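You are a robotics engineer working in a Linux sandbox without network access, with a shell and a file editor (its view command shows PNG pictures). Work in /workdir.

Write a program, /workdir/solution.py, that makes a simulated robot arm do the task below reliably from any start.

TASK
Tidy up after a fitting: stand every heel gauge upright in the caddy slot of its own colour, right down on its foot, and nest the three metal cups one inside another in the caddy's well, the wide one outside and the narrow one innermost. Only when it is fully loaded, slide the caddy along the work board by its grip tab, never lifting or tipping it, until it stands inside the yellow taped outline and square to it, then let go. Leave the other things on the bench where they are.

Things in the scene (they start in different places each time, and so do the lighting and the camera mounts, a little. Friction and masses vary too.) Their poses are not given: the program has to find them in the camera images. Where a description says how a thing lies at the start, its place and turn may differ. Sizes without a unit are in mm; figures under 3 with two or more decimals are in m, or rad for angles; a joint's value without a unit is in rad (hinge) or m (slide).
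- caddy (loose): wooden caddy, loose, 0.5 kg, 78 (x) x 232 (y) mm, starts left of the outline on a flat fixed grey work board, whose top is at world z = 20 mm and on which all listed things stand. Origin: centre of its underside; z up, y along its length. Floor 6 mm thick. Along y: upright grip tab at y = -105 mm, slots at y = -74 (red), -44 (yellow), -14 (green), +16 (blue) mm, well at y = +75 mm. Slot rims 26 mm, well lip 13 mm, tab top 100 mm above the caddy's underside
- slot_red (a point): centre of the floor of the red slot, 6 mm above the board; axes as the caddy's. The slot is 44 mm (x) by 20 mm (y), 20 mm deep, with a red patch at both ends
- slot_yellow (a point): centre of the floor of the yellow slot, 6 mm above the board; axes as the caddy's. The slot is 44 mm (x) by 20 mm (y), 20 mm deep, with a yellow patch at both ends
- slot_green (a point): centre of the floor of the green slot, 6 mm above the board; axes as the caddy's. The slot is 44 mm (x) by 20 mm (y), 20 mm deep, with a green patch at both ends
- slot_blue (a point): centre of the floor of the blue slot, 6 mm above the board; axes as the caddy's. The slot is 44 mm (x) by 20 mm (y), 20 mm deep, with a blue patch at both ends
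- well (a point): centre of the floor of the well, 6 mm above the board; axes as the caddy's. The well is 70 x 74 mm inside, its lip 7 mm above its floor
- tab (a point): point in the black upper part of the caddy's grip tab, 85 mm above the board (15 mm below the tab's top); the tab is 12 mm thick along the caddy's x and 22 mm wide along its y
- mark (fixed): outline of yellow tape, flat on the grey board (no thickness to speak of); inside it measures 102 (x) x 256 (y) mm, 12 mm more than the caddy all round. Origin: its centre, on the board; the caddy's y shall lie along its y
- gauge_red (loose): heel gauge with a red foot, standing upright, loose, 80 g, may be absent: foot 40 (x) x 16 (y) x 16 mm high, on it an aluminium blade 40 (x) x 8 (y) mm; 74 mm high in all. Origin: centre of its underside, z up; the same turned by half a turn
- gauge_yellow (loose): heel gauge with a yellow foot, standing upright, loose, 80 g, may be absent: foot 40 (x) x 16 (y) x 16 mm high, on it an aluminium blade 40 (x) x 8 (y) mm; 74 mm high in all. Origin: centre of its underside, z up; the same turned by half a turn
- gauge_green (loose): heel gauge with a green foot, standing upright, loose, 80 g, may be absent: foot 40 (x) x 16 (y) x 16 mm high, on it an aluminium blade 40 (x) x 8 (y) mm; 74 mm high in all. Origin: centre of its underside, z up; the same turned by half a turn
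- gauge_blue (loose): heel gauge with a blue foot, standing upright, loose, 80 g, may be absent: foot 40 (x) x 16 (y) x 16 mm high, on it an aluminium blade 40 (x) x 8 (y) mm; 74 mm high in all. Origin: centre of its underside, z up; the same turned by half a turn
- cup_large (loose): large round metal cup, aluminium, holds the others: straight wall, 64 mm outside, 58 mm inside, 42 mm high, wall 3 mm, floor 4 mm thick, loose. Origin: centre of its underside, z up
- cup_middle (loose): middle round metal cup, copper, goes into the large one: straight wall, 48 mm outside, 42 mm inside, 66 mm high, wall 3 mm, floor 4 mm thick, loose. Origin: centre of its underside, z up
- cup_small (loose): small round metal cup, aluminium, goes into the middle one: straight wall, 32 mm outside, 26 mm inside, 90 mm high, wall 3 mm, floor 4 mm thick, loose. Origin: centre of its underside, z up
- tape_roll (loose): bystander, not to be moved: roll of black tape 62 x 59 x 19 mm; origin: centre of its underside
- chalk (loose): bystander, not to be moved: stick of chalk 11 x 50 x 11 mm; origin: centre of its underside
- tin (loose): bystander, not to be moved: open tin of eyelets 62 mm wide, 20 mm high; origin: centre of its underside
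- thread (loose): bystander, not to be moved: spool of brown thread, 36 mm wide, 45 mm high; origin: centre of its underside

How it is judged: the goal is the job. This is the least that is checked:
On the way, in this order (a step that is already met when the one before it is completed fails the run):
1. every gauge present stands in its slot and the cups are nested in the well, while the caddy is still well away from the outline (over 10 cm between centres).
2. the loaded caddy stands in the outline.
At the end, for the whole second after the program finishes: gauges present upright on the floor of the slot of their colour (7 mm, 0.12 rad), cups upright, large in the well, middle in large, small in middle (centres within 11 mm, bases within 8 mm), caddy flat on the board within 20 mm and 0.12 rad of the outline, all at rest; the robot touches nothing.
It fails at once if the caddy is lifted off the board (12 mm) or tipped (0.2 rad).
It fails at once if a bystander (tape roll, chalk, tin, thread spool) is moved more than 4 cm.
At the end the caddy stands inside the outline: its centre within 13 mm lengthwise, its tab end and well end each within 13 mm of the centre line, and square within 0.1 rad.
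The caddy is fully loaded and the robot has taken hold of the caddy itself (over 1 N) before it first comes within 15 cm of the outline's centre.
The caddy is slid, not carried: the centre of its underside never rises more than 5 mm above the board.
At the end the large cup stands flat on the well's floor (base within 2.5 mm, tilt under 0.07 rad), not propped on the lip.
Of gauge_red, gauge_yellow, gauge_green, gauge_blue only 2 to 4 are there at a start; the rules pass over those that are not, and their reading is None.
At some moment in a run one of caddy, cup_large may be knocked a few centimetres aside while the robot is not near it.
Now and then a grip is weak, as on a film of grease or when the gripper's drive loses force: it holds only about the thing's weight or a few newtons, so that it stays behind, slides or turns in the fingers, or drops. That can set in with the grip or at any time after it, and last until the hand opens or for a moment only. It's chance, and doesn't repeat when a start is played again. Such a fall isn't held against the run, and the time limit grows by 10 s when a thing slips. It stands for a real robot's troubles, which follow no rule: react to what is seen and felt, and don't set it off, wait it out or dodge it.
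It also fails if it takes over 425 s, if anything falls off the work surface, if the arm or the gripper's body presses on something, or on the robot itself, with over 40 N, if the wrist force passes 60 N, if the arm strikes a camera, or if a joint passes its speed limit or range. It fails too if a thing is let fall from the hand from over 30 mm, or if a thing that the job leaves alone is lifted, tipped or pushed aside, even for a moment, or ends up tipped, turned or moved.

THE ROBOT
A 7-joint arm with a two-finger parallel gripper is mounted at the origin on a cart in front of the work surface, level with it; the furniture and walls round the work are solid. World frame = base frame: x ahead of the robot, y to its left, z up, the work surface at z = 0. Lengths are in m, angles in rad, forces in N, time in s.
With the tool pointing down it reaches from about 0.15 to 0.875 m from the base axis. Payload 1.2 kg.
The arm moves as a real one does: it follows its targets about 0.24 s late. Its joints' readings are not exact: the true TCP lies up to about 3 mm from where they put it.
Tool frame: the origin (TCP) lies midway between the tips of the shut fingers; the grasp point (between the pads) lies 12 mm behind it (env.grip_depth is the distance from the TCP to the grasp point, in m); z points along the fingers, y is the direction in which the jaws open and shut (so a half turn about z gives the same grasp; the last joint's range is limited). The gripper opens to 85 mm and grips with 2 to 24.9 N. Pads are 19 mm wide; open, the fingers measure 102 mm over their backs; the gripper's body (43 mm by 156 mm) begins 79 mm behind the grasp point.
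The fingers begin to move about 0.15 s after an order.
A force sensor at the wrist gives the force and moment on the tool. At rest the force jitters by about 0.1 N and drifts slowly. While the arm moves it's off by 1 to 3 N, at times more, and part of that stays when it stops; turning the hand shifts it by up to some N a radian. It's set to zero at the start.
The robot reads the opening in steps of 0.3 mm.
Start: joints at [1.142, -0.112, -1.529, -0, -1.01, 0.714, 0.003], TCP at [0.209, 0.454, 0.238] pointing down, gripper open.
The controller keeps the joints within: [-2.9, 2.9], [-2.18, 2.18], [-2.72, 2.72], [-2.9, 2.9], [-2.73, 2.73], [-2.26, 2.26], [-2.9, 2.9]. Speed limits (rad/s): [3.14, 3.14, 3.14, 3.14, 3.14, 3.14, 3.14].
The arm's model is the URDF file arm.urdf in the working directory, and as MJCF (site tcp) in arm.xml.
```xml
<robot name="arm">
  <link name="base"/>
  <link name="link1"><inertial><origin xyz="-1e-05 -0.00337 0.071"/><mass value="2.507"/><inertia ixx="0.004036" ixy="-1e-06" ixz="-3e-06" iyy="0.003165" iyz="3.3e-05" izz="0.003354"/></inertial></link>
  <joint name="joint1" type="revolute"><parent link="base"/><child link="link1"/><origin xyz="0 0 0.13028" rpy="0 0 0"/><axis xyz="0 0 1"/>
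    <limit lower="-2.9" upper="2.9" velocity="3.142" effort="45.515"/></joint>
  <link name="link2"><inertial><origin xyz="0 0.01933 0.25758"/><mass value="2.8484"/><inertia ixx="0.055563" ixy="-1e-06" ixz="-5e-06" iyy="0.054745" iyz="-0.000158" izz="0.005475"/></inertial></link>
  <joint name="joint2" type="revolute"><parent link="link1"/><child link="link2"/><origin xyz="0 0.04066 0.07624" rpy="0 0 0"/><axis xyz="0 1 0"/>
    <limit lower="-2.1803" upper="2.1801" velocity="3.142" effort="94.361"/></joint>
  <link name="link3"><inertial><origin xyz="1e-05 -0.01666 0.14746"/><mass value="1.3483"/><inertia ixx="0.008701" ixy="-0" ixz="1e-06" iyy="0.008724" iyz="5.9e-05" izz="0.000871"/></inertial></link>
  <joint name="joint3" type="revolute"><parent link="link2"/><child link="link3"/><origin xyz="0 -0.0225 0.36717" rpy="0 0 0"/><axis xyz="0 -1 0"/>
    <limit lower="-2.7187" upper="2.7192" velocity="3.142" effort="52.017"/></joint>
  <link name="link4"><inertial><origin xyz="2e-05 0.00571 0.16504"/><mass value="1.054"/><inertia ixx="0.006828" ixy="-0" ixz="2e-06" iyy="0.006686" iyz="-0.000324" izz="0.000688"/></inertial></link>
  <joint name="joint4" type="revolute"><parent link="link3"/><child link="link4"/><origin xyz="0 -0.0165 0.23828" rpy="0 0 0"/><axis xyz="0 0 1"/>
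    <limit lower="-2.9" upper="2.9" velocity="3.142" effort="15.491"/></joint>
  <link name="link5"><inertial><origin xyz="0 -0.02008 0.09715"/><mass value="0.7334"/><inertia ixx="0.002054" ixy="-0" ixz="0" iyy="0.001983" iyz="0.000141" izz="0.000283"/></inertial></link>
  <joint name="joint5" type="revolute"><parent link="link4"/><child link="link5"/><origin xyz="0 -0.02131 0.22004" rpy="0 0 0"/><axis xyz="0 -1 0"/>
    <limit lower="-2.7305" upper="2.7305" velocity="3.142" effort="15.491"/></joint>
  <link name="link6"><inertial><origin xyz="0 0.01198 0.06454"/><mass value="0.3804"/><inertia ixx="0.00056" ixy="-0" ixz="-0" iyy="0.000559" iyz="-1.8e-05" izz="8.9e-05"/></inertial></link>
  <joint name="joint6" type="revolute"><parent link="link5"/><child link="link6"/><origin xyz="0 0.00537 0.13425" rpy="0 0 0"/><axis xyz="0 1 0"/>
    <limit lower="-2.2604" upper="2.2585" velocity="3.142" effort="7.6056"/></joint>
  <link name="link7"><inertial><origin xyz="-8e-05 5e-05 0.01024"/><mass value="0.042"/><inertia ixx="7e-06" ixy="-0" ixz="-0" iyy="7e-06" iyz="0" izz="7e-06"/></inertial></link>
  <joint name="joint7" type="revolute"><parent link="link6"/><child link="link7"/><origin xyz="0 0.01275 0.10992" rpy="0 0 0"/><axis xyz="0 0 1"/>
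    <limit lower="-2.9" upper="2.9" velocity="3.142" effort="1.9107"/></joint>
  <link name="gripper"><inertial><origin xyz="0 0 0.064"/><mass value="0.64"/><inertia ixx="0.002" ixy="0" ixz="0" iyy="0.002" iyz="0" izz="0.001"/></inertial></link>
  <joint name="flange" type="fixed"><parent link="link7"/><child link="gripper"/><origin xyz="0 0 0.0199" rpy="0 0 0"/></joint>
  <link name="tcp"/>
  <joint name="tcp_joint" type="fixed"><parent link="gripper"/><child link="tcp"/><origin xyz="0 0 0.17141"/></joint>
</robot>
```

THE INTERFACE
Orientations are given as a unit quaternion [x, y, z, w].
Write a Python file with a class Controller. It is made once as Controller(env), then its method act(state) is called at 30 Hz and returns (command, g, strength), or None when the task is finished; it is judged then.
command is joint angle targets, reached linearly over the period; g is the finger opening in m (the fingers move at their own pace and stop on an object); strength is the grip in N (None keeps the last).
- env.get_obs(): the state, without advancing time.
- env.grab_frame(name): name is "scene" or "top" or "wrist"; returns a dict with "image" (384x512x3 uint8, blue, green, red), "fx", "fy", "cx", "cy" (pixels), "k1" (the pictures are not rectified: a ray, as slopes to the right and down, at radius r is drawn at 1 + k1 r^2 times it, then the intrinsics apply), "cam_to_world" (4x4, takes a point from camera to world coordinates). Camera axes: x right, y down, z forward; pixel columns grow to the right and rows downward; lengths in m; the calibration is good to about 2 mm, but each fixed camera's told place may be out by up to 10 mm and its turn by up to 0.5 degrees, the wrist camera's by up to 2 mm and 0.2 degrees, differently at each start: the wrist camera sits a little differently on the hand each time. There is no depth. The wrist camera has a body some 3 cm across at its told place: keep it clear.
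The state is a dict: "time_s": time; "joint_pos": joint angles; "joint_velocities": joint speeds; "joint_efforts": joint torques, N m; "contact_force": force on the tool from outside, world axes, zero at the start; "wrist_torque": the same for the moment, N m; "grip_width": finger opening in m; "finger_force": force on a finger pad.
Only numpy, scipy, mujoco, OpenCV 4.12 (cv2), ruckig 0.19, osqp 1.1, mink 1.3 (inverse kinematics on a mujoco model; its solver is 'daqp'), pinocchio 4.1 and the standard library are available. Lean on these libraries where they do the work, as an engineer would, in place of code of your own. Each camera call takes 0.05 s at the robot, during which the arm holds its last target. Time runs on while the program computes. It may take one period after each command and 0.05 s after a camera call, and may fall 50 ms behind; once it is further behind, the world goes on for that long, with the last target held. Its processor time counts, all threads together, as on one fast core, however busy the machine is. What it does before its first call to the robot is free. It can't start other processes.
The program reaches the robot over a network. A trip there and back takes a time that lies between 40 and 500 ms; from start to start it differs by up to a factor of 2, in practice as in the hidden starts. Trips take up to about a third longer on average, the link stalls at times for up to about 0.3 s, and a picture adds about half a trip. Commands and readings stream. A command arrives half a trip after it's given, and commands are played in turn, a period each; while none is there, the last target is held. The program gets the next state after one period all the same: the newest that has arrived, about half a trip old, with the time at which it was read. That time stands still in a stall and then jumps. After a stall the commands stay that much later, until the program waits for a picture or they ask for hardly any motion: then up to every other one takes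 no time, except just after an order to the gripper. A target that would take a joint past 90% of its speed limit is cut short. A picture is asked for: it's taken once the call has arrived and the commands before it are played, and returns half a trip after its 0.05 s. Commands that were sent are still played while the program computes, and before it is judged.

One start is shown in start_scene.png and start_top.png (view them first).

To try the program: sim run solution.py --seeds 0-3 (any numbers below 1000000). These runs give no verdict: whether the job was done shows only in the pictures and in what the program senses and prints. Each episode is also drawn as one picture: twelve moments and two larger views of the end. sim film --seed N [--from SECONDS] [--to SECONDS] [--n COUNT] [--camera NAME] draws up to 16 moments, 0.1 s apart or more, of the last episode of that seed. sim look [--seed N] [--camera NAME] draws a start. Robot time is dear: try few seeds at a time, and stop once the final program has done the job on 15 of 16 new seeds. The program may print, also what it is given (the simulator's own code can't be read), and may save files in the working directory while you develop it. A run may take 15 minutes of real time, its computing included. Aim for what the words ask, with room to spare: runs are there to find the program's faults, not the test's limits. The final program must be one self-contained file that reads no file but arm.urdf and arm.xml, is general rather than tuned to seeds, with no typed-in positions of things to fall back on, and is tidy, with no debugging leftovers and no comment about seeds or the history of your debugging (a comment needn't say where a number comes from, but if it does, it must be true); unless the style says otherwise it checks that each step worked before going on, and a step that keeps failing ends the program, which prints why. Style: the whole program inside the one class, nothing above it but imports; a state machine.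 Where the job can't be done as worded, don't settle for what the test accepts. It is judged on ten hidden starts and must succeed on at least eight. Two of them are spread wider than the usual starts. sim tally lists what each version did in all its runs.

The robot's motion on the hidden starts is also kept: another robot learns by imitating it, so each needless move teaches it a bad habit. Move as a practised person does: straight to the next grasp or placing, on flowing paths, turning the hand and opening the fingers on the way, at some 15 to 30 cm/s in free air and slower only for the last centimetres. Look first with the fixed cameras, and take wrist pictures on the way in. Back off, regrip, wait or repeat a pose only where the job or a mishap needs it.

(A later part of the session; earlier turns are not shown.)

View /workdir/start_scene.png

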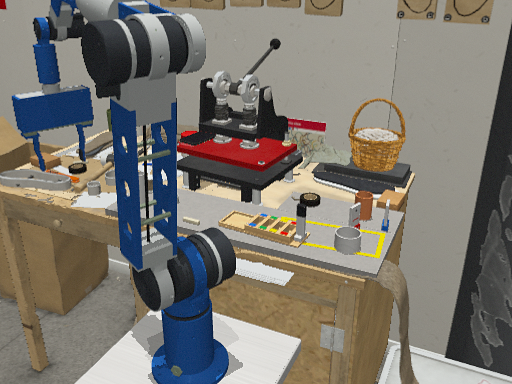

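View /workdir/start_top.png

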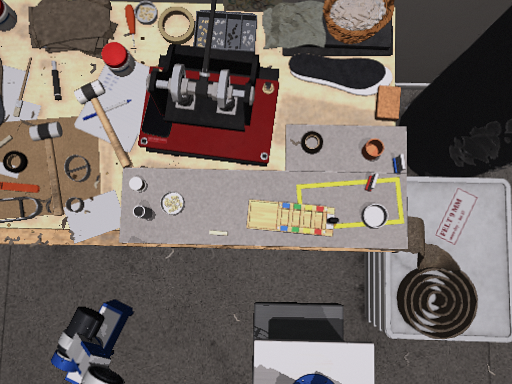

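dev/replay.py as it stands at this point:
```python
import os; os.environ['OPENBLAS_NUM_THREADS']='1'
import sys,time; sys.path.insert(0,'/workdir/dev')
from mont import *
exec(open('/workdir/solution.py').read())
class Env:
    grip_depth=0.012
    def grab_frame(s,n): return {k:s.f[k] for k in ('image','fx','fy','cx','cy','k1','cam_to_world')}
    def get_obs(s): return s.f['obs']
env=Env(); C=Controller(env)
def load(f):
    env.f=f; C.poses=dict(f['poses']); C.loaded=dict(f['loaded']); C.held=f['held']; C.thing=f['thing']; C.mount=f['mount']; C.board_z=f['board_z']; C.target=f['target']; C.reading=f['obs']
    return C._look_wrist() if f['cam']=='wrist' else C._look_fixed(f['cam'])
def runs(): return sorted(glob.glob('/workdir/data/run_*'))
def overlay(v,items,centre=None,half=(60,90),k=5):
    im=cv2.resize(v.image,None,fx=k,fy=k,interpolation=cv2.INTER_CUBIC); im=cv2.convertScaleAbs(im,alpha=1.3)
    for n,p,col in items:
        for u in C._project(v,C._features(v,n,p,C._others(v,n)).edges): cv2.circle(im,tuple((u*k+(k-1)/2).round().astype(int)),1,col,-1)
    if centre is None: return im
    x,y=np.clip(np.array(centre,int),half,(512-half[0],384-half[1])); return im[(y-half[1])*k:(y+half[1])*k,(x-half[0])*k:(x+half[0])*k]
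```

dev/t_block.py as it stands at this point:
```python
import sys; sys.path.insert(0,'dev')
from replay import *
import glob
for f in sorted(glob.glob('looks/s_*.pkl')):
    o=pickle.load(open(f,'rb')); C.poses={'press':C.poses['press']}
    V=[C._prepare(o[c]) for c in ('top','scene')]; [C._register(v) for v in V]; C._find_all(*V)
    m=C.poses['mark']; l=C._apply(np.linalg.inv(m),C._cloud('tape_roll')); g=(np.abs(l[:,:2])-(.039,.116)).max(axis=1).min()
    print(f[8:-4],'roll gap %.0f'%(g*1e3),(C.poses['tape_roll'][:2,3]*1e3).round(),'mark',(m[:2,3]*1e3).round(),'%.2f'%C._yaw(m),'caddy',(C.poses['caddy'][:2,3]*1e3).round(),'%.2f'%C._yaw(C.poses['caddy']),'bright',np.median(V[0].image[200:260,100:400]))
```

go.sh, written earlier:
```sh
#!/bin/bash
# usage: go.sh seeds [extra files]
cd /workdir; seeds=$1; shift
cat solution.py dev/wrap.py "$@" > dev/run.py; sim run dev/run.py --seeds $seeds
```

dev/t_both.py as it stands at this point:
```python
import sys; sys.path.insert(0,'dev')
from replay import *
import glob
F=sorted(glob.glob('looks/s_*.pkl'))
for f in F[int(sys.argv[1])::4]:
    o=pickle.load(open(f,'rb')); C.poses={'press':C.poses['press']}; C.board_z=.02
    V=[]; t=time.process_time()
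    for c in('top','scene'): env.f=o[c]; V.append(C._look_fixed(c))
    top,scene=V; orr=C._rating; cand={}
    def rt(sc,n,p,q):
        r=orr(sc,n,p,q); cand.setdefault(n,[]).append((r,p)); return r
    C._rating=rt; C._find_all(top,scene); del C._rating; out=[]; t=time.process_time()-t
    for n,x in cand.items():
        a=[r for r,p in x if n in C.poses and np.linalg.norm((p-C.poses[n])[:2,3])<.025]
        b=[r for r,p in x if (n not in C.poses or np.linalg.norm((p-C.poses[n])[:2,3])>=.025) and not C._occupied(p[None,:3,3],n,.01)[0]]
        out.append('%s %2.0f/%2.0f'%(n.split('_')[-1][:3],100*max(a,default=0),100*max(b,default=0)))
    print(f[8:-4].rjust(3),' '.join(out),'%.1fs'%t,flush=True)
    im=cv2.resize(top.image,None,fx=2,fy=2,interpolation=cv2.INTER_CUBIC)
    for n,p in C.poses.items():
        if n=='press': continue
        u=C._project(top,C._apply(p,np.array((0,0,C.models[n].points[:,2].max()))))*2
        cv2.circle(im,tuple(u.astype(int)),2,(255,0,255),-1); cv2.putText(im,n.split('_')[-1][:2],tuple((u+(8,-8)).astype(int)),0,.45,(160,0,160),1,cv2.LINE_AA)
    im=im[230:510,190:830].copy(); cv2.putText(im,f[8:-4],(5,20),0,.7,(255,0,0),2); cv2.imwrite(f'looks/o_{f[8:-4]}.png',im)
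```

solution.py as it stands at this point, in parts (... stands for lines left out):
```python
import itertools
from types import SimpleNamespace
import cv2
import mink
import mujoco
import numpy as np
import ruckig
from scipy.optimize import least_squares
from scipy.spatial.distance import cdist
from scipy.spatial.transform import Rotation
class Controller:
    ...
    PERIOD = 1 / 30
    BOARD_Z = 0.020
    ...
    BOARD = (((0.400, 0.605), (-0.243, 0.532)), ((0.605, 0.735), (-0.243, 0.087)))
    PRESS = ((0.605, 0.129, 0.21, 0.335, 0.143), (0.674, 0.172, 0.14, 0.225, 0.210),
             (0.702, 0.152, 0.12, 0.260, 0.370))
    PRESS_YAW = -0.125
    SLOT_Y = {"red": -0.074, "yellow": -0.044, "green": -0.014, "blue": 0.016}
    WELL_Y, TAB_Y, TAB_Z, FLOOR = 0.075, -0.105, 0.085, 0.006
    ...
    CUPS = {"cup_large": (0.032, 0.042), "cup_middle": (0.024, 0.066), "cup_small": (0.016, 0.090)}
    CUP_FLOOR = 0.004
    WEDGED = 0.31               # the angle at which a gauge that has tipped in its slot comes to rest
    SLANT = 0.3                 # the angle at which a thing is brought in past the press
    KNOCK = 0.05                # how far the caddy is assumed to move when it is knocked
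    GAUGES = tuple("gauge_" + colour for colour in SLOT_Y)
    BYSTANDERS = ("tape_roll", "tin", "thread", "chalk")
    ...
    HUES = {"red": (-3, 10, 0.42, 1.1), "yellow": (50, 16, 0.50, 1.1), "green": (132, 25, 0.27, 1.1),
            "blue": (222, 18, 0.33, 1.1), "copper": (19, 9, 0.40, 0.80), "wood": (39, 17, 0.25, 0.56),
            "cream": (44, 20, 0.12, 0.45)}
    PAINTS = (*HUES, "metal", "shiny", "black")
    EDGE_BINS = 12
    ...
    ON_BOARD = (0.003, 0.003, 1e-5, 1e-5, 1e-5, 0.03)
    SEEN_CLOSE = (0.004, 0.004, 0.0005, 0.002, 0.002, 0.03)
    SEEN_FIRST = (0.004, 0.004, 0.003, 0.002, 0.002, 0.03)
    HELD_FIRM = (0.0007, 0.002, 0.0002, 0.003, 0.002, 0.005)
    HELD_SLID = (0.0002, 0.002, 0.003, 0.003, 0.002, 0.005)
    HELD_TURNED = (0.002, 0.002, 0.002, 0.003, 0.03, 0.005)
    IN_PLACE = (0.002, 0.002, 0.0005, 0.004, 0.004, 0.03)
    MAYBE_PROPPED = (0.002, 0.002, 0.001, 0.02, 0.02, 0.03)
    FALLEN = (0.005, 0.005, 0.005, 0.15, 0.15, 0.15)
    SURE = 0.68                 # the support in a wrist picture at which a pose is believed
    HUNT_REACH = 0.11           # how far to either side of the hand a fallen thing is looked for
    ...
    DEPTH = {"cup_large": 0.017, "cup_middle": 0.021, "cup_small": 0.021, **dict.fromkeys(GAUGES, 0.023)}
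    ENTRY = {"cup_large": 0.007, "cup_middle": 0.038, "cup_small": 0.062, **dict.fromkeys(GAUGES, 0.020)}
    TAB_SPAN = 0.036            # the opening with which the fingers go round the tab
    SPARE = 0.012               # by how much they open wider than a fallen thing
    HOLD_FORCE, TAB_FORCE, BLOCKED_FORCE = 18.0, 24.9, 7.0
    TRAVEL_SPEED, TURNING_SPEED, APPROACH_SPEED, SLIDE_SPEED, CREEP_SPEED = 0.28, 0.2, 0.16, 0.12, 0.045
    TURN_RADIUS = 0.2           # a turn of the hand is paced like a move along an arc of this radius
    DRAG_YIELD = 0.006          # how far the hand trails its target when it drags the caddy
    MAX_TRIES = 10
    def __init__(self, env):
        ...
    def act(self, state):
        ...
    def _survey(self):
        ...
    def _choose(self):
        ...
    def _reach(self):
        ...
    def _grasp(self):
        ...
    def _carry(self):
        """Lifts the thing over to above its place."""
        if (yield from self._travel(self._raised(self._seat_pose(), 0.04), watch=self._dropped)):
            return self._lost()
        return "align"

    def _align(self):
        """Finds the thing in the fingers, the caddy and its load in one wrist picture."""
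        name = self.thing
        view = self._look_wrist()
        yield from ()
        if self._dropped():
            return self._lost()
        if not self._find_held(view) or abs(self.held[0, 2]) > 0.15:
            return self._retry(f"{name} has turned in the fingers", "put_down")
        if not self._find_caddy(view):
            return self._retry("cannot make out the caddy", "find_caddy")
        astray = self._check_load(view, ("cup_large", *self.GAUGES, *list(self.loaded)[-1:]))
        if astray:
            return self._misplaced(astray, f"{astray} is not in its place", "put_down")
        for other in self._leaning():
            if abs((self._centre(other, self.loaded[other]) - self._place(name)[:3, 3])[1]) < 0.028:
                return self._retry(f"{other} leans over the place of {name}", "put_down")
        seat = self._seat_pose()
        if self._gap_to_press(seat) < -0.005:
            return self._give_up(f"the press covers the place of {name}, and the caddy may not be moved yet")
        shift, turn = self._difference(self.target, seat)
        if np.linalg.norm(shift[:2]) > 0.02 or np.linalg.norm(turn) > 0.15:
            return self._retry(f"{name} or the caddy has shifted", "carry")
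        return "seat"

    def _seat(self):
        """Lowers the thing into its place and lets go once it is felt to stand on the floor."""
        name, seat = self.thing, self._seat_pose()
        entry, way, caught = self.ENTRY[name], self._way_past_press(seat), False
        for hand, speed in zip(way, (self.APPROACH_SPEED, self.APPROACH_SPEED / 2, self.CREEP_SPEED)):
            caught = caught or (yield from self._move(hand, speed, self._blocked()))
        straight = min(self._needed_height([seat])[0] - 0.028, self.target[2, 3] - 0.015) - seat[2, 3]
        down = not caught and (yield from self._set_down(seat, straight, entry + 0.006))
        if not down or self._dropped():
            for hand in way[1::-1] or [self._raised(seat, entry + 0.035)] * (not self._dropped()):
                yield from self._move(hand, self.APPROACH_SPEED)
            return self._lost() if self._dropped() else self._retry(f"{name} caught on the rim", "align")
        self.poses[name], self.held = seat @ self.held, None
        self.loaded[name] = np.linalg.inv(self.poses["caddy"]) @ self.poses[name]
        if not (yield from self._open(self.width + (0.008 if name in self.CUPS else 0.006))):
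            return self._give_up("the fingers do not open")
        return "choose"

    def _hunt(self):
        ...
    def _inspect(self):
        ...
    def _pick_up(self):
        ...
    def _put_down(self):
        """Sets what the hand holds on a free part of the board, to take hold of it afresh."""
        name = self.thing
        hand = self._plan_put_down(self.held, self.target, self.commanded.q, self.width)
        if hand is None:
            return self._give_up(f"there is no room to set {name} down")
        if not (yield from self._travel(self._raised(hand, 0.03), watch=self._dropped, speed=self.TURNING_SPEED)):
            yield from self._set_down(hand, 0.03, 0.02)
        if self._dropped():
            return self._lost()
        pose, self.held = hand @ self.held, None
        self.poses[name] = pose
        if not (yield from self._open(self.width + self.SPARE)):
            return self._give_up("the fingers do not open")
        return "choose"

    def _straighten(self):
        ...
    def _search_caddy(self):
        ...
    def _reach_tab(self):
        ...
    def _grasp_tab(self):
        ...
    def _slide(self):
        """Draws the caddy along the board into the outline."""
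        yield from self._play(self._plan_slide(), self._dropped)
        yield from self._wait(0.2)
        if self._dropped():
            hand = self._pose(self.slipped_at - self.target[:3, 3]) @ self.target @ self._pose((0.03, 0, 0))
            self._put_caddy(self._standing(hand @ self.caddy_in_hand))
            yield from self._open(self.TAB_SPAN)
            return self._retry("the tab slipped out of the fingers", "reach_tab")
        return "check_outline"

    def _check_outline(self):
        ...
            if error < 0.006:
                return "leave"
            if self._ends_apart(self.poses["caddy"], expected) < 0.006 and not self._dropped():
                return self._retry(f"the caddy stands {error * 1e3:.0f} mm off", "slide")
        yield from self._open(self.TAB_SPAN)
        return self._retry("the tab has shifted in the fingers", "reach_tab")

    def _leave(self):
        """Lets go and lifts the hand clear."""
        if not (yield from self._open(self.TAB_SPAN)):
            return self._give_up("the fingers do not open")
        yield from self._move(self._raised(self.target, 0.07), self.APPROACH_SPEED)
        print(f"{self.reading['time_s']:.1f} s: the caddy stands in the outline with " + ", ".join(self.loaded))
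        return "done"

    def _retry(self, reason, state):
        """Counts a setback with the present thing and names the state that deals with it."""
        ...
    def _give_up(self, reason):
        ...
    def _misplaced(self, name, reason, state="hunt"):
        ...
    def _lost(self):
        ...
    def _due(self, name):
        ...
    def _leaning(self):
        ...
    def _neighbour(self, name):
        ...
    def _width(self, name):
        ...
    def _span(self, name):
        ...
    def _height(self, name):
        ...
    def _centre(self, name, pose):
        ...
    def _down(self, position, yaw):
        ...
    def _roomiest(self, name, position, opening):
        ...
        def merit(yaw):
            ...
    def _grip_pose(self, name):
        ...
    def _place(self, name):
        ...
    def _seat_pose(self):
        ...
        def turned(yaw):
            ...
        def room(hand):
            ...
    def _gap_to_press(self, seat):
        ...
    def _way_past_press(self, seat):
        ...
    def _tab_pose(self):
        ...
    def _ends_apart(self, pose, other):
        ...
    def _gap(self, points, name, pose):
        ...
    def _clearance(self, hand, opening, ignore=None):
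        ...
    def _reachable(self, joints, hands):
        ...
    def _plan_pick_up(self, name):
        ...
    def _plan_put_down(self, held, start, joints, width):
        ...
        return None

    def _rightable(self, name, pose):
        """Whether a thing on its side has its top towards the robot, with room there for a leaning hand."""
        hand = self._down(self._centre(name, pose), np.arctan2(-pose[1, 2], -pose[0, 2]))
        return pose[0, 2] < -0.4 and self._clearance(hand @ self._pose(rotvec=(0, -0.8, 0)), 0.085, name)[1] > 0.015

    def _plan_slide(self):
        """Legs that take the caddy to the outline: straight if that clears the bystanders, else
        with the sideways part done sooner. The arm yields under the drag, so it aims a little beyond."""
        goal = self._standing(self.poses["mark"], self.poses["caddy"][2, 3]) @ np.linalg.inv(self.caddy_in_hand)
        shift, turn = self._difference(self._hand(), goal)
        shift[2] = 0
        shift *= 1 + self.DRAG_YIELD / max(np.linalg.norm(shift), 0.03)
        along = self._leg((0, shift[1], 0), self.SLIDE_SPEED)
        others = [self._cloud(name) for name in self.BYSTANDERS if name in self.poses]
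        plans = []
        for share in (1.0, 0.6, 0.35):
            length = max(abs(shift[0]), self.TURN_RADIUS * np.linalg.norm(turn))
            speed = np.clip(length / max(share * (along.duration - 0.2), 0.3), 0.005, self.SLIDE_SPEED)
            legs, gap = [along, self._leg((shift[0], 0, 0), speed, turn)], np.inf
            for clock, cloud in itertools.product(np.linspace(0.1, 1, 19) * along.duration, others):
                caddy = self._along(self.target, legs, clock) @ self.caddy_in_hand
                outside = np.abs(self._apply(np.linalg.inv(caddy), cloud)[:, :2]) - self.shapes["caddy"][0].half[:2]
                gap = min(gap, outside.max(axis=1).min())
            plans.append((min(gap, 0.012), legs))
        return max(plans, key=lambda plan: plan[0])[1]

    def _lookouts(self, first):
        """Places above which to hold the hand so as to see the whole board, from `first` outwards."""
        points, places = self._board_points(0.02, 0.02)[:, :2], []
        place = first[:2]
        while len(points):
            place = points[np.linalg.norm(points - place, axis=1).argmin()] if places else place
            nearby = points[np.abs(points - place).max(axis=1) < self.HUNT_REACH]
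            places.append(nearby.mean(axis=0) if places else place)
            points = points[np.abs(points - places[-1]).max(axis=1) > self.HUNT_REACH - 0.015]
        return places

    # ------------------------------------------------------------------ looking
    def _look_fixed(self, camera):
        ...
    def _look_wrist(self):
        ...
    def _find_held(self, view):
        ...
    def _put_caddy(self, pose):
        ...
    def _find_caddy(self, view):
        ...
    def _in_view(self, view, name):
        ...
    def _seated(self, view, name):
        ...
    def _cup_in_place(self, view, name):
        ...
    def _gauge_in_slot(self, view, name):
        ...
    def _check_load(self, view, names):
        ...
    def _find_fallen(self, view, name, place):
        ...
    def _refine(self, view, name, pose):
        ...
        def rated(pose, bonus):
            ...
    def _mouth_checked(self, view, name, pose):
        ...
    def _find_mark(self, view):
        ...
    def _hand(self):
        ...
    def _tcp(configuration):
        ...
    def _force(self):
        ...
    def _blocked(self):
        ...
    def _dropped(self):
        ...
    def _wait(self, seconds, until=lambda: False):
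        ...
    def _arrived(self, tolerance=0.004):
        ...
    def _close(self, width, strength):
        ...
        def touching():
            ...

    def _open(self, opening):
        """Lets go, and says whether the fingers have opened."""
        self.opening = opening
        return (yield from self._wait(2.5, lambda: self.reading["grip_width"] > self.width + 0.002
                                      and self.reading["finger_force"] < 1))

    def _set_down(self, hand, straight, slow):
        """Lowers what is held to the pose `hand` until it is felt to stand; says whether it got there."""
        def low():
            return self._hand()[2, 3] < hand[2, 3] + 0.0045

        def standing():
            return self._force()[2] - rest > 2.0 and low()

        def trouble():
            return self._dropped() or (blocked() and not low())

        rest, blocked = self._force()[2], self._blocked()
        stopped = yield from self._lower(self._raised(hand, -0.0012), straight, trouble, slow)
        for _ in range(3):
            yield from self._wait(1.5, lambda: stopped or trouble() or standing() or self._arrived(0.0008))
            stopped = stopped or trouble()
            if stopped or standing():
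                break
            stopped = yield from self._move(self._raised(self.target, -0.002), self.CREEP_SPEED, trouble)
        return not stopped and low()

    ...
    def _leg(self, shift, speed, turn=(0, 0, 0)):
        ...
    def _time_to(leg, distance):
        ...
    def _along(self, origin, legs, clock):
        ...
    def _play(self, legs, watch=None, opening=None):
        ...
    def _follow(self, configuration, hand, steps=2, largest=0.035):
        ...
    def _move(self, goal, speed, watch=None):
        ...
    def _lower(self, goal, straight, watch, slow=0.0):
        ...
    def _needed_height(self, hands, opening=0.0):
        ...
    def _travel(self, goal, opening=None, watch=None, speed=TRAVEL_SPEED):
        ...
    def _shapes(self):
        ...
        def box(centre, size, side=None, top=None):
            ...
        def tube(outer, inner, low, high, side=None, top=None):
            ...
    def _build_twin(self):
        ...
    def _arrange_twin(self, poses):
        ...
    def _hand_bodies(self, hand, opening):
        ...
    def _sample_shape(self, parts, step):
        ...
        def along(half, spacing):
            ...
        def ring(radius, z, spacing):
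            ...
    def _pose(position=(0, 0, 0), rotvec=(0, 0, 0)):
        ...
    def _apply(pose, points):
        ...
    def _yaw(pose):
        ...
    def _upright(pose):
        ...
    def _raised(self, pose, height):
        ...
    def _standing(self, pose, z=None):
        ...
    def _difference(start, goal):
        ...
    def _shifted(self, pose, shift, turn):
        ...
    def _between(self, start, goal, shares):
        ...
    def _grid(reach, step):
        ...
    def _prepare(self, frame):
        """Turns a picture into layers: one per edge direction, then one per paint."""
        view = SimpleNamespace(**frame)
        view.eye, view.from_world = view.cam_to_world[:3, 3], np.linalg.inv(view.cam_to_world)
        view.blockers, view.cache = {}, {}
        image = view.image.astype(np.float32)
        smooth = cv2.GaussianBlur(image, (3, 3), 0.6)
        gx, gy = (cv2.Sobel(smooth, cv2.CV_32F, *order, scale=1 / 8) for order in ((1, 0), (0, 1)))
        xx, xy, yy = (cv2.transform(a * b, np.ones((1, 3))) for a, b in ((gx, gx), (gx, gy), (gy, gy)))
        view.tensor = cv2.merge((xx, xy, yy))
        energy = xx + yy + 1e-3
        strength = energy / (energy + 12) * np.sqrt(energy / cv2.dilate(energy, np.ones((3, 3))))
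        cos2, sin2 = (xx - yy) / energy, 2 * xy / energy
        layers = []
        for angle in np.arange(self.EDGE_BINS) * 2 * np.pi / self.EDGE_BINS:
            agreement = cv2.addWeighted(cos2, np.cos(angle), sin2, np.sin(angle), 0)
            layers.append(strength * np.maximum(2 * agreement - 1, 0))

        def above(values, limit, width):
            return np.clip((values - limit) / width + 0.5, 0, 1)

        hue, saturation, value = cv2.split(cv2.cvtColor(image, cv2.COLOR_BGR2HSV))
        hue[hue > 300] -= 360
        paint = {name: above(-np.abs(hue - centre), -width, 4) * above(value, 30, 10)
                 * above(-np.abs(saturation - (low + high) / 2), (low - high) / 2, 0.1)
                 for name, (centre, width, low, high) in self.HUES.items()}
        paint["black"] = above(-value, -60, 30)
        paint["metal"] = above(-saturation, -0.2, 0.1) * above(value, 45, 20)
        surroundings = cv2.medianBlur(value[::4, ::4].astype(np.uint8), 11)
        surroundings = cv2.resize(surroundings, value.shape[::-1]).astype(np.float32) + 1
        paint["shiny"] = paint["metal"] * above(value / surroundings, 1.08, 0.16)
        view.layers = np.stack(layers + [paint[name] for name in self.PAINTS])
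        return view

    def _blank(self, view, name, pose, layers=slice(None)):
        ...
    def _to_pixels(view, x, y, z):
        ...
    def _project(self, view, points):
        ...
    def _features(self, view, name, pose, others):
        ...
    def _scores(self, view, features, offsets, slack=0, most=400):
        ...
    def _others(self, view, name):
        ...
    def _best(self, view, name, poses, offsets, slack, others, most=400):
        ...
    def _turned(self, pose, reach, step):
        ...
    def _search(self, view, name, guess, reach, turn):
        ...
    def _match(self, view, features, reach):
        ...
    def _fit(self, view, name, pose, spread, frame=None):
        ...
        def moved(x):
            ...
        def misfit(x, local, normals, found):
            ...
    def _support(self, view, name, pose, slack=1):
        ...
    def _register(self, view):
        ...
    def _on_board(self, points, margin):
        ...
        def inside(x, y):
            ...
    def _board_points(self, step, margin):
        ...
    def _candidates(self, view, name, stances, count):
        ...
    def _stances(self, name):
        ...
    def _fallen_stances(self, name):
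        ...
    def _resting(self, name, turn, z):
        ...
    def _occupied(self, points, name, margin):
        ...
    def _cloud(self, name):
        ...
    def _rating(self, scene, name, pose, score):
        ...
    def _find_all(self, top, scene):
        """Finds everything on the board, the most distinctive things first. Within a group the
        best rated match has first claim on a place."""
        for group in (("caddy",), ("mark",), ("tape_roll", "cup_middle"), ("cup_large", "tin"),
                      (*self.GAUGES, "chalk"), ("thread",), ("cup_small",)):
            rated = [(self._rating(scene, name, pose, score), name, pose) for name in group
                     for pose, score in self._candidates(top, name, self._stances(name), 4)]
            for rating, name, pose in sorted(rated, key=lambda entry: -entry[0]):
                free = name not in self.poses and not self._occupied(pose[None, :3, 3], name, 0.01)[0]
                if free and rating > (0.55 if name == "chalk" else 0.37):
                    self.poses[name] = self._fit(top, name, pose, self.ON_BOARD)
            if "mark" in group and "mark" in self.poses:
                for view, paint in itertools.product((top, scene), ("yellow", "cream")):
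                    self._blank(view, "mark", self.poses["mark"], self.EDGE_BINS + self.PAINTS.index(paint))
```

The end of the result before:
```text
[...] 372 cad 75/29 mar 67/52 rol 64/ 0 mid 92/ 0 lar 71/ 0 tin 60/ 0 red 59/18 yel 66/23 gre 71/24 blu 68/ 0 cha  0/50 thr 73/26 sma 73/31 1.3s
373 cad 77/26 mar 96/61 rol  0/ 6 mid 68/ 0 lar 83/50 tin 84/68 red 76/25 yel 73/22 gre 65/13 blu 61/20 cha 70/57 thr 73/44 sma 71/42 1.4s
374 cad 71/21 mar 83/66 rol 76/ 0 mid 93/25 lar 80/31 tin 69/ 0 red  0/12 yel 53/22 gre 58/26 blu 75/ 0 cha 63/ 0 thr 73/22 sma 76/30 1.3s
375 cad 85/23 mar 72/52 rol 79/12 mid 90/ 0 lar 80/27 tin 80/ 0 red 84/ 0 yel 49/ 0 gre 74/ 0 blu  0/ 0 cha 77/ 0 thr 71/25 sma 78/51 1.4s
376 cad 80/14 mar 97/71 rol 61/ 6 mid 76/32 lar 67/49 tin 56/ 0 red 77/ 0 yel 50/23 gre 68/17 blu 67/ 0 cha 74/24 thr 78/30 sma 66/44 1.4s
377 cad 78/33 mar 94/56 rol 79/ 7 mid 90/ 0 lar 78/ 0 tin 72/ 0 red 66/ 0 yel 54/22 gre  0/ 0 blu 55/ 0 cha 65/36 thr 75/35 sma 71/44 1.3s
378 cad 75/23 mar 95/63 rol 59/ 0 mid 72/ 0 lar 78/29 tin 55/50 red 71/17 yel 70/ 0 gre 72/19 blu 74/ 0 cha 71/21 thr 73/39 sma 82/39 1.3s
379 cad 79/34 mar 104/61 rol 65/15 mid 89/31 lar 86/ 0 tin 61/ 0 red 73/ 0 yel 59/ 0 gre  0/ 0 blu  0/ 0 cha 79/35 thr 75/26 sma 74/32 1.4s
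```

```bash
cd /workdir && python -c "
import cv2,numpy as np
S=(373,371,378,318,307,339,364,352,353,350,376,366,348,361,368,357,375,365)
ims=[cv2.imread(f'looks/o_{s}.png') for s in S]
cv2.imwrite('/tmp/a.png',np.vstack([np.hstack(ims[i:i+3]) for i in range(0,18,3)]))"
```

View /tmp/a.png

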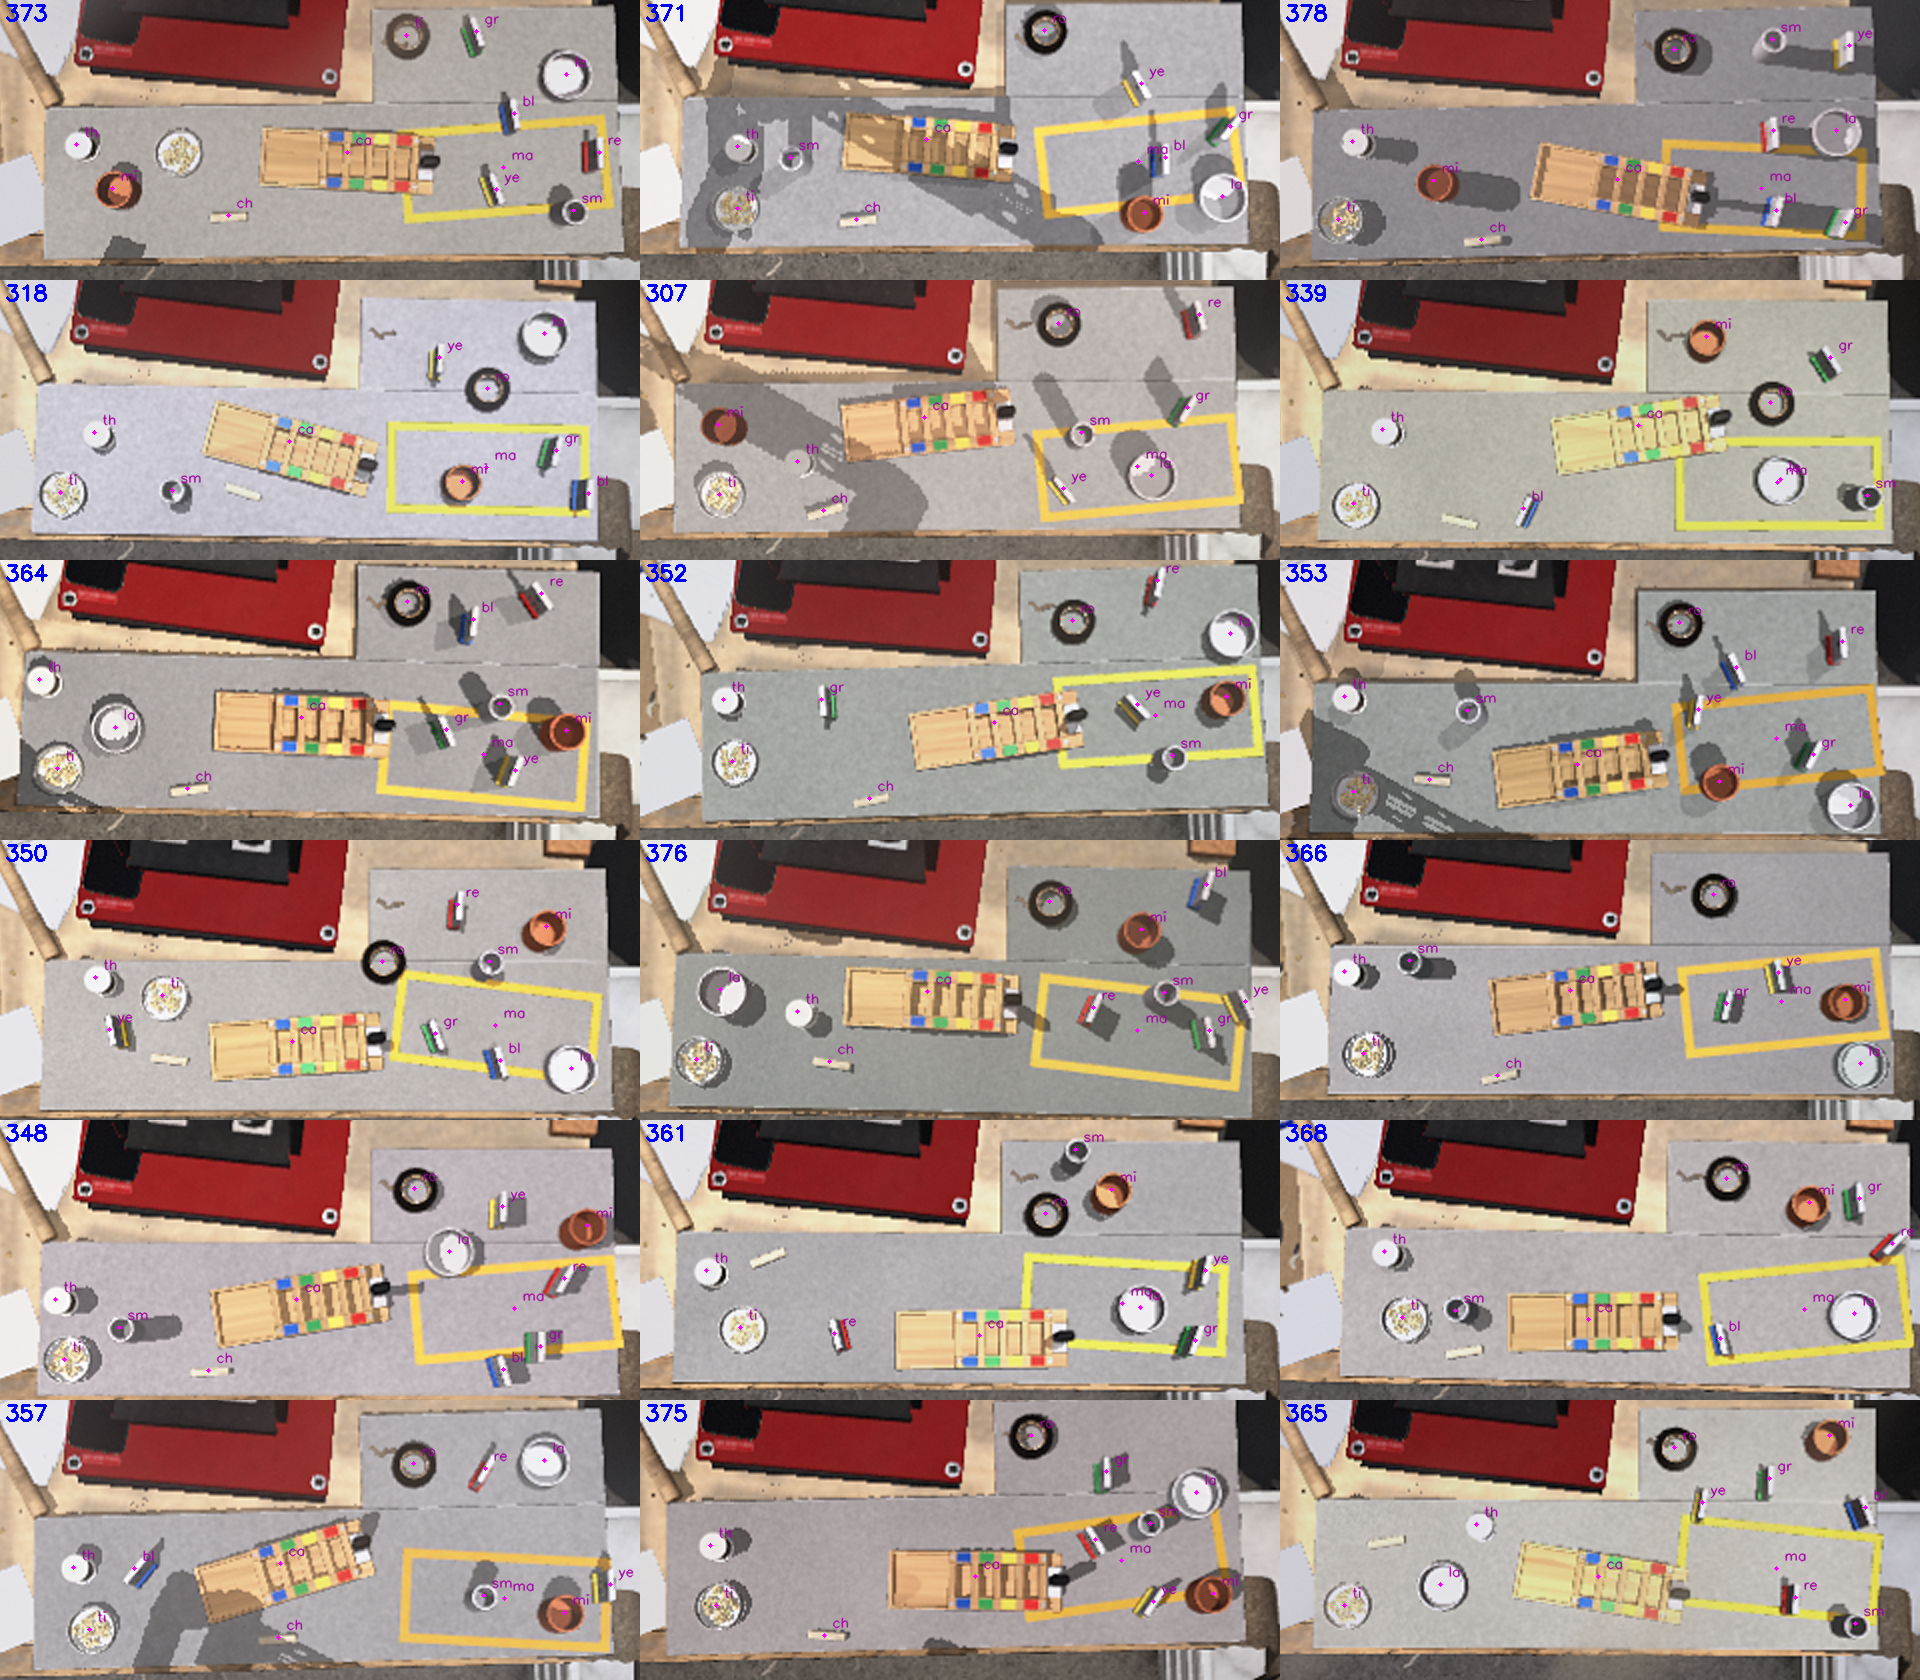

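```bash
cd /workdir && python - <<'E'
exec(open('dev/ed.py').read())
rep('''paint["black"] = above(-value, -60, 30)''','''paint["black"] = above(-value, -85, 40)''')
rep('''(0.55 if name == "chalk" else 0.37)''','''(0.5 if name == "chalk" else 0.36)''')
between('''    def _plan_slide(self):''','''    def _lookouts''','''    def _plan_slide(self):
        """Legs that take the caddy to the outline: straight if that clears the bystanders, else
        with the sideways part done sooner or later; None if there is no clear way. The arm yields
        under the drag, so it aims a little beyond."""
        goal = self._standing(self.poses["mark"], self.poses["caddy"][2, 3]) @ np.linalg.inv(self.caddy_in_hand)
        shift, turn = self._difference(self._hand(), goal)
        shift[2] = 0
        shift *= 1 + self.DRAG_YIELD / max(np.linalg.norm(shift), 0.03)
        others = [self._cloud(name) for name in self.BYSTANDERS if name in self.poses]
        length = max(abs(shift[0]), self.TURN_RADIUS * np.linalg.norm(turn))
        best, widest = None, 0.0
        for delay, share in ((0, 1.0), (0, 0.6), (0, 0.35), (0.4, 0.6), (-0.4, 0.5)):
            along = self._leg((0, shift[1], 0), self.SLIDE_SPEED)
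            speed = np.clip(length / max(share * (along.duration - 0.2), 0.3), 0.005, self.SLIDE_SPEED)
            aside = self._leg((shift[0], 0, 0), speed, turn)
            aside.start, along.start = np.maximum((delay, -delay), 0) * along.duration
            end, gap = max(leg.start + leg.duration for leg in (along, aside)), self.SPARE
            for clock, cloud in itertools.product(np.linspace(0.1, 1, 28) * end, others):
                caddy = self._along(self.target, [along, aside], clock) @ self.caddy_in_hand
                outside = np.abs(self._apply(np.linalg.inv(caddy), cloud)[:, :2]) - self.shapes["caddy"][0].half[:2]
                gap = min(gap, outside.max(axis=1).min())
            if gap > widest:
                best, widest = [along, aside], gap
            if gap == self.SPARE:
                break
        return best

''')
rep('''        yield from self._play(self._plan_slide(), self._dropped)
''','''        legs = self._plan_slide()
        if legs is None:
            yield from self._open(self.TAB_SPAN)
            return self._give_up("the caddy cannot reach the outline without pushing a bystander")
        yield from self._play(legs, self._dropped)
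''')
save()
E
for a in 0 1 2 3; do python dev/t_both.py $a > /tmp/b$a.txt & done; wait; sort /tmp/b?.txt | awk '{print}' | python -c "
import sys,re,collections
D=collections.defaultdict(list)
for l in sys.stdin:
    for n,a,b in re.findall(r'([a-z]{3}) +(-?\d+)/ *(-?\d+)',l): D[n].append((int(a),int(b),l[:3]))
for n,x in D.items(): print(n,'found',sum(a>0 for a,_,_ in x),'lowest',sorted((a,s) for a,b,s in x if a)[:3],'best absent',sorted(((b,s) for a,b,s in x if not a),reverse=True)[:3],'least margin',sorted((a-b,s) for a,b,s in x if a)[:2])"
cat > dev/t_slide.py <<'E'
import sys; sys.path.insert(0,'dev')
from replay import *
import glob,collections
rng=np.random.default_rng(0); T=collections.Counter()
for f in sorted(glob.glob('looks/s_*.pkl'))[int(sys.argv[1])::4]:
    o=pickle.load(open(f,'rb')); C.poses={'press':C.poses['press']}; C.board_z=.02
    V=[]
    for c in('top','scene'): env.f=o[c]; V.append(C._look_fixed(c))
    C._find_all(*V); c0=C.poses['caddy']; out=[]
    for k in range(9):
        a=rng.uniform(0,6.28); m=rng.uniform(.025,.06)*(k>0); C.poses['caddy']=C._shifted(c0,(m*np.cos(a),m*np.sin(a),0),(0,0,rng.uniform(-.1,.1)*(k>0)))
        if k and min(C._gap(C._cloud(n),'caddy',C.poses['caddy']) for n in C.BYSTANDERS if n in C.poses)<.005: continue
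        C.target=C._tab_pose(); C._hand=lambda:C.target; C.caddy_in_hand=np.linalg.inv(C.target)@C.poses['caddy']
        L=C._plan_slide(); r='X' if L is None else 'first' if L[0].start else 'late' if L[1].start else 'soon' if L[1].duration<.8*L[0].duration and np.abs(L[1].shift[0])>.02 else '.'
        out.append(r); T[r]+=1
    if set(out)!={'.'}: print(f[8:-4],out)
print(T)
E
for a in 0 1 2 3; do python dev/t_slide.py $a > /tmp/b$a.txt & done; wait; cat /tmp/b?.txt
```

```text
cad found 93 lowest [(60, '365'), (61, '317'), (62, '318')] best absent [] least margin [(40, '304'), (41, ' 10')]
mar found 93 lowest [(62, '335'), (67, '372'), (71, '306')] best absent [] least margin [(15, '372'), (16, '300')]
rol found 93 lowest [(62, '351'), (63, '350'), (64, '317')] best absent [] least margin [(45, '350'), (49, '301')]
mid found 93 lowest [(61, '  8'), (68, '373'), (70, '310')] best absent [] least margin [(40, '  8'), (41, '357')]
lar found 93 lowest [(65, '  6'), (65, '338'), (66, ' 11')] best absent [] least margin [(11, ' 11'), (18, '376')]
tin found 93 lowest [(55, '378'), (56, '343'), (56, '376')] best absent [] least margin [(5, '378'), (29, '340')]
red found 66 lowest [(47, '350'), (50, '340'), (51, '314')] best absent [(25, '324'), (24, '339'), (24, '318')] least margin [(30, ' 10'), (30, '340')]
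yel found 77 lowest [(42, '322'), (42, '332'), (45, '318')] best absent [(29, '362'), (27, '331'), (27, ' 11')] least margin [(18, '322'), (19, '318')]
gre found 78 lowest [(44, '322'), (46, '352'), (50, ' 14')] best absent [(17, '357'), (14, '301'), (0, '379')] least margin [(29, '303'), (32, ' 18')]
blu found 66 lowest [(43, '364'), (51, '358'), (52, '357')] best absent [(25, '324'), (24, '  8'), (18, '307')] least margin [(23, '371'), (32, '357')]
cha found 84 lowest [(50, '  6'), (51, '305'), (51, '334')] best absent [(50, '372'), (49, '339'), (48, '  8')] least margin [(4, '340'), (6, '361')]
thr found 93 lowest [(53, '307'), (55, '318'), (67, '302')] best absent [] least margin [(18, '316'), (21, '318')]
sma found 93 lowest [(52, '318'), (57, '366'), (60, '339')] best absent [] least margin [(3, '318'), (13, '339')]
310 ['late', '.', '.', '.', '.', '.']
346 ['.', '.', '.', '.', '.', 'soon', '.', '.', '.']
350 ['late', '.', 'late', '.', '.', '.']
354 ['.', '.', 'soon', '.', '.', '.', '.']
358 ['.', '.', '.', '.', 'first', 'first']
366 ['.', '.', '.', '.', '.', '.', '.', 'soon']
370 ['soon', 'soon', 'soon', 'X', 'soon', 'soon', 'first', 'X', 'soon']
Counter({'.': 179, 'soon': 9, 'late': 3, 'first': 3, 'X': 2})
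323 ['late', '.', '.', 'X', '.', '.', '.']
327 ['.', '.', 'first', '.', '.', '.', '.', 'first']
339 ['first', 'first', 'first', 'first', 'first', 'soon']
343 ['.', 'late', 'late', '.', '.', '.', '.']
Counter({'.': 177, 'first': 7, 'late': 3, 'X': 1, 'soon': 1})
316 ['.', '.', 'soon', 'soon', 'soon', 'soon', 'soon', '.', '.']
344 ['X', 'X', 'X', 'X', 'X', 'X', 'X', 'X', 'X']
372 ['X', 'X', 'X', 'X', 'X', 'X', 'X', 'X', 'X']
Counter({'.': 170, 'X': 18, 'soon': 5})
333 ['X', 'X', 'X', 'X', 'X', 'X', 'X', 'X', 'X']
357 ['late', 'late', '.', 'soon', 'soon', 'soon', '.']
Counter({'.': 181, 'X': 9, 'soon': 3, 'late': 2})
```

```bash
cd /workdir && python -c "
import cv2,numpy as np
ims=[cv2.resize(cv2.imread(f'looks/o_{s}.png'),None,fx=1.5,fy=1.5,interpolation=cv2.INTER_CUBIC) for s in (344,372,370,323)]
cv2.imwrite('/tmp/a.png',np.vstack([np.hstack(ims[i:i+2]) for i in (0,2)]))"; sed -i 's#for f in sorted(glob.glob(.looks/s_\*.pkl.)):#for f in [f"looks/s_{s}.pkl" for s in (344,372,370,333)]:#' dev/t_block.py; python dev/t_block.py
```

View /tmp/a.png

```text
344 roll gap -39 [548.  -8.] mark [526. -78.] -0.07 caddy [460. 194.] 0.05 bright 178.0
372 roll gap -29 [569. -65.] mark [526. -86.] -0.10 caddy [522. 155.] -0.13 bright 191.0
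370 roll gap 26 [567. -45.] mark [ 475. -108.] 0.05 caddy [558. 181.] 0.15 bright 141.0
333 roll gap -32 [563. -50.] mark [527. -91.] 0.02 caddy [499. 158.] 0.04 bright 172.0
```

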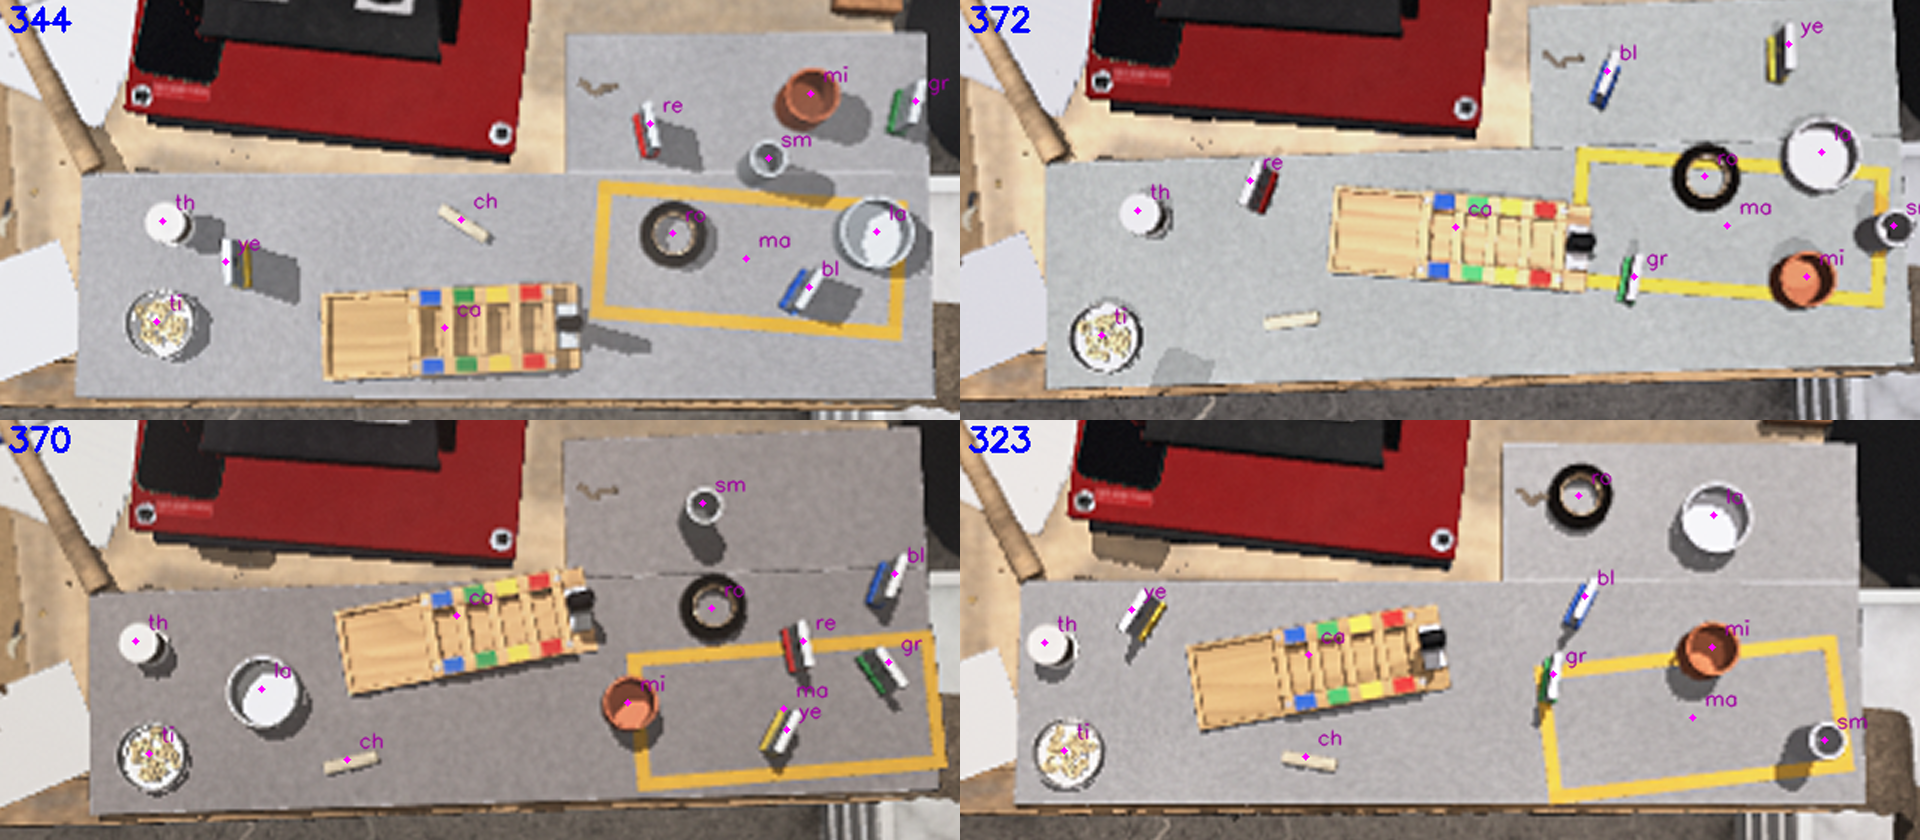

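```bash
cd /workdir && python - <<'E'
exec(open('dev/ed.py').read())
rep('''            yield from self._open(self.TAB_SPAN)
            return self._give_up("the caddy cannot''','''            yield from self._let_go_of_tab()
            return self._give_up("the caddy cannot''')
between('''    def _leave(self):''','''        print(f"{self.reading['time_s']:.1f} s: the caddy stands''','''    def _leave(self):
        """Lets go of the caddy for good."""
        if not (yield from self._let_go_of_tab()):
            return self._give_up("the fingers do not open")
''')
rep('''    def _set_down(self, hand''','''    def _let_go_of_tab(self):
        """Opens the fingers and, if they have opened, lifts the hand clear."""
        opened = yield from self._open(self.TAB_SPAN)
        if opened:
            yield from self._move(self._raised(self.target, 0.07), self.APPROACH_SPEED)
        return opened

    def _set_down(self, hand''')
rep('''            for hand in way[1::-1] or [self._raised(seat, entry + 0.035)] * (not self._dropped()):
                yield from self._move(hand, self.APPROACH_SPEED)
            return self._lost() if self._dropped() else self._retry(f"{name} caught on the rim", "align")
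''','''            return self._lost()
''')
rep('''        if not down or self._dropped():
            return self._lost()
''','''        if self._dropped():
            return self._lost()
        if not down:
            for hand in way[1::-1] or [self._raised(seat, entry + 0.035)]:
                yield from self._move(hand, self.APPROACH_SPEED)
            return self._retry(f"{name} caught on the rim", "align")
''')
save()
E
awk 'length>120{print FILENAME": "FNR": "length}' solution.py; dev/go.sh 318,357,339,307
```

```text
solution.py: 461: 123
solution.py: 603: 123
solution.py: 606: 127
solution.py: 616: 123
solution.py: 795: 122
solution.py: 1097: 123
seed 318: ran (71.04 s, 2.96 s of it while the program computed)
  peaks (forces smoothed over 0.04 s; joint_speed as a share of its limit): {'wrist_N': 9.27, 'joint_speed': 0.39}
  printed:
    69.5 s: the caddy stands in the outline with cup_large, cup_middle, cup_small, gauge_yellow, gauge_green, gauge_blue
    data/run_1799230876_769b.pkl
seed 357: ran (83.43 s, 3.64 s of it while the program computed)
  peaks (forces smoothed over 0.04 s; joint_speed as a share of its limit): {'wrist_N': 12.03, 'joint_speed': 0.54}
  printed:
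    21.3 s: cup_middle or the caddy has shifted
    66.1 s: gauge_yellow leans in its slot
    78.2 s: the caddy stands 10 mm off
    79.4 s: the caddy stands 7 mm off
    81.9 s: the caddy stands in the outline with cup_large, cup_middle, cup_small, gauge_red, gauge_yellow, gauge_blue
    data/run_1799230876_73c2.pkl
seed 339: ran (66.4 s, 2.87 s of it while the program computed)
  peaks (forces smoothed over 0.04 s; joint_speed as a share of its limit): {'wrist_N': 15.49, 'joint_speed': 0.44}
  printed:
    60.9 s: the caddy stands 13 mm off
    62.2 s: the caddy stands 8 mm off
    64.8 s: the caddy stands in the outline with cup_large, cup_middle, cup_small, gauge_green, gauge_blue
    data/run_1799230876_a387.pkl
seed 307: ran (71.38 s, 3.09 s of it while the program computed)
  peaks (forces smoothed over 0.04 s; joint_speed as a share of its limit): {'wrist_N': 7.29, 'joint_speed': 0.4}
  printed:
    67.3 s: the caddy stands 7 mm off
    69.8 s: the caddy stands in the outline with cup_large, cup_middle, cup_small, gauge_red, gauge_yellow, gauge_green
    data/run_1799230876_7b97.pkl
seed 307 drawn, picture: /workdir/pics/film_34_307.png
seed 318 drawn, picture: /workdir/pics/film_34_318.png
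seed 339 drawn, picture: /workdir/pics/film_34_339.png
seed 357 drawn, picture: /workdir/pics/film_34_357.png
4 run
```

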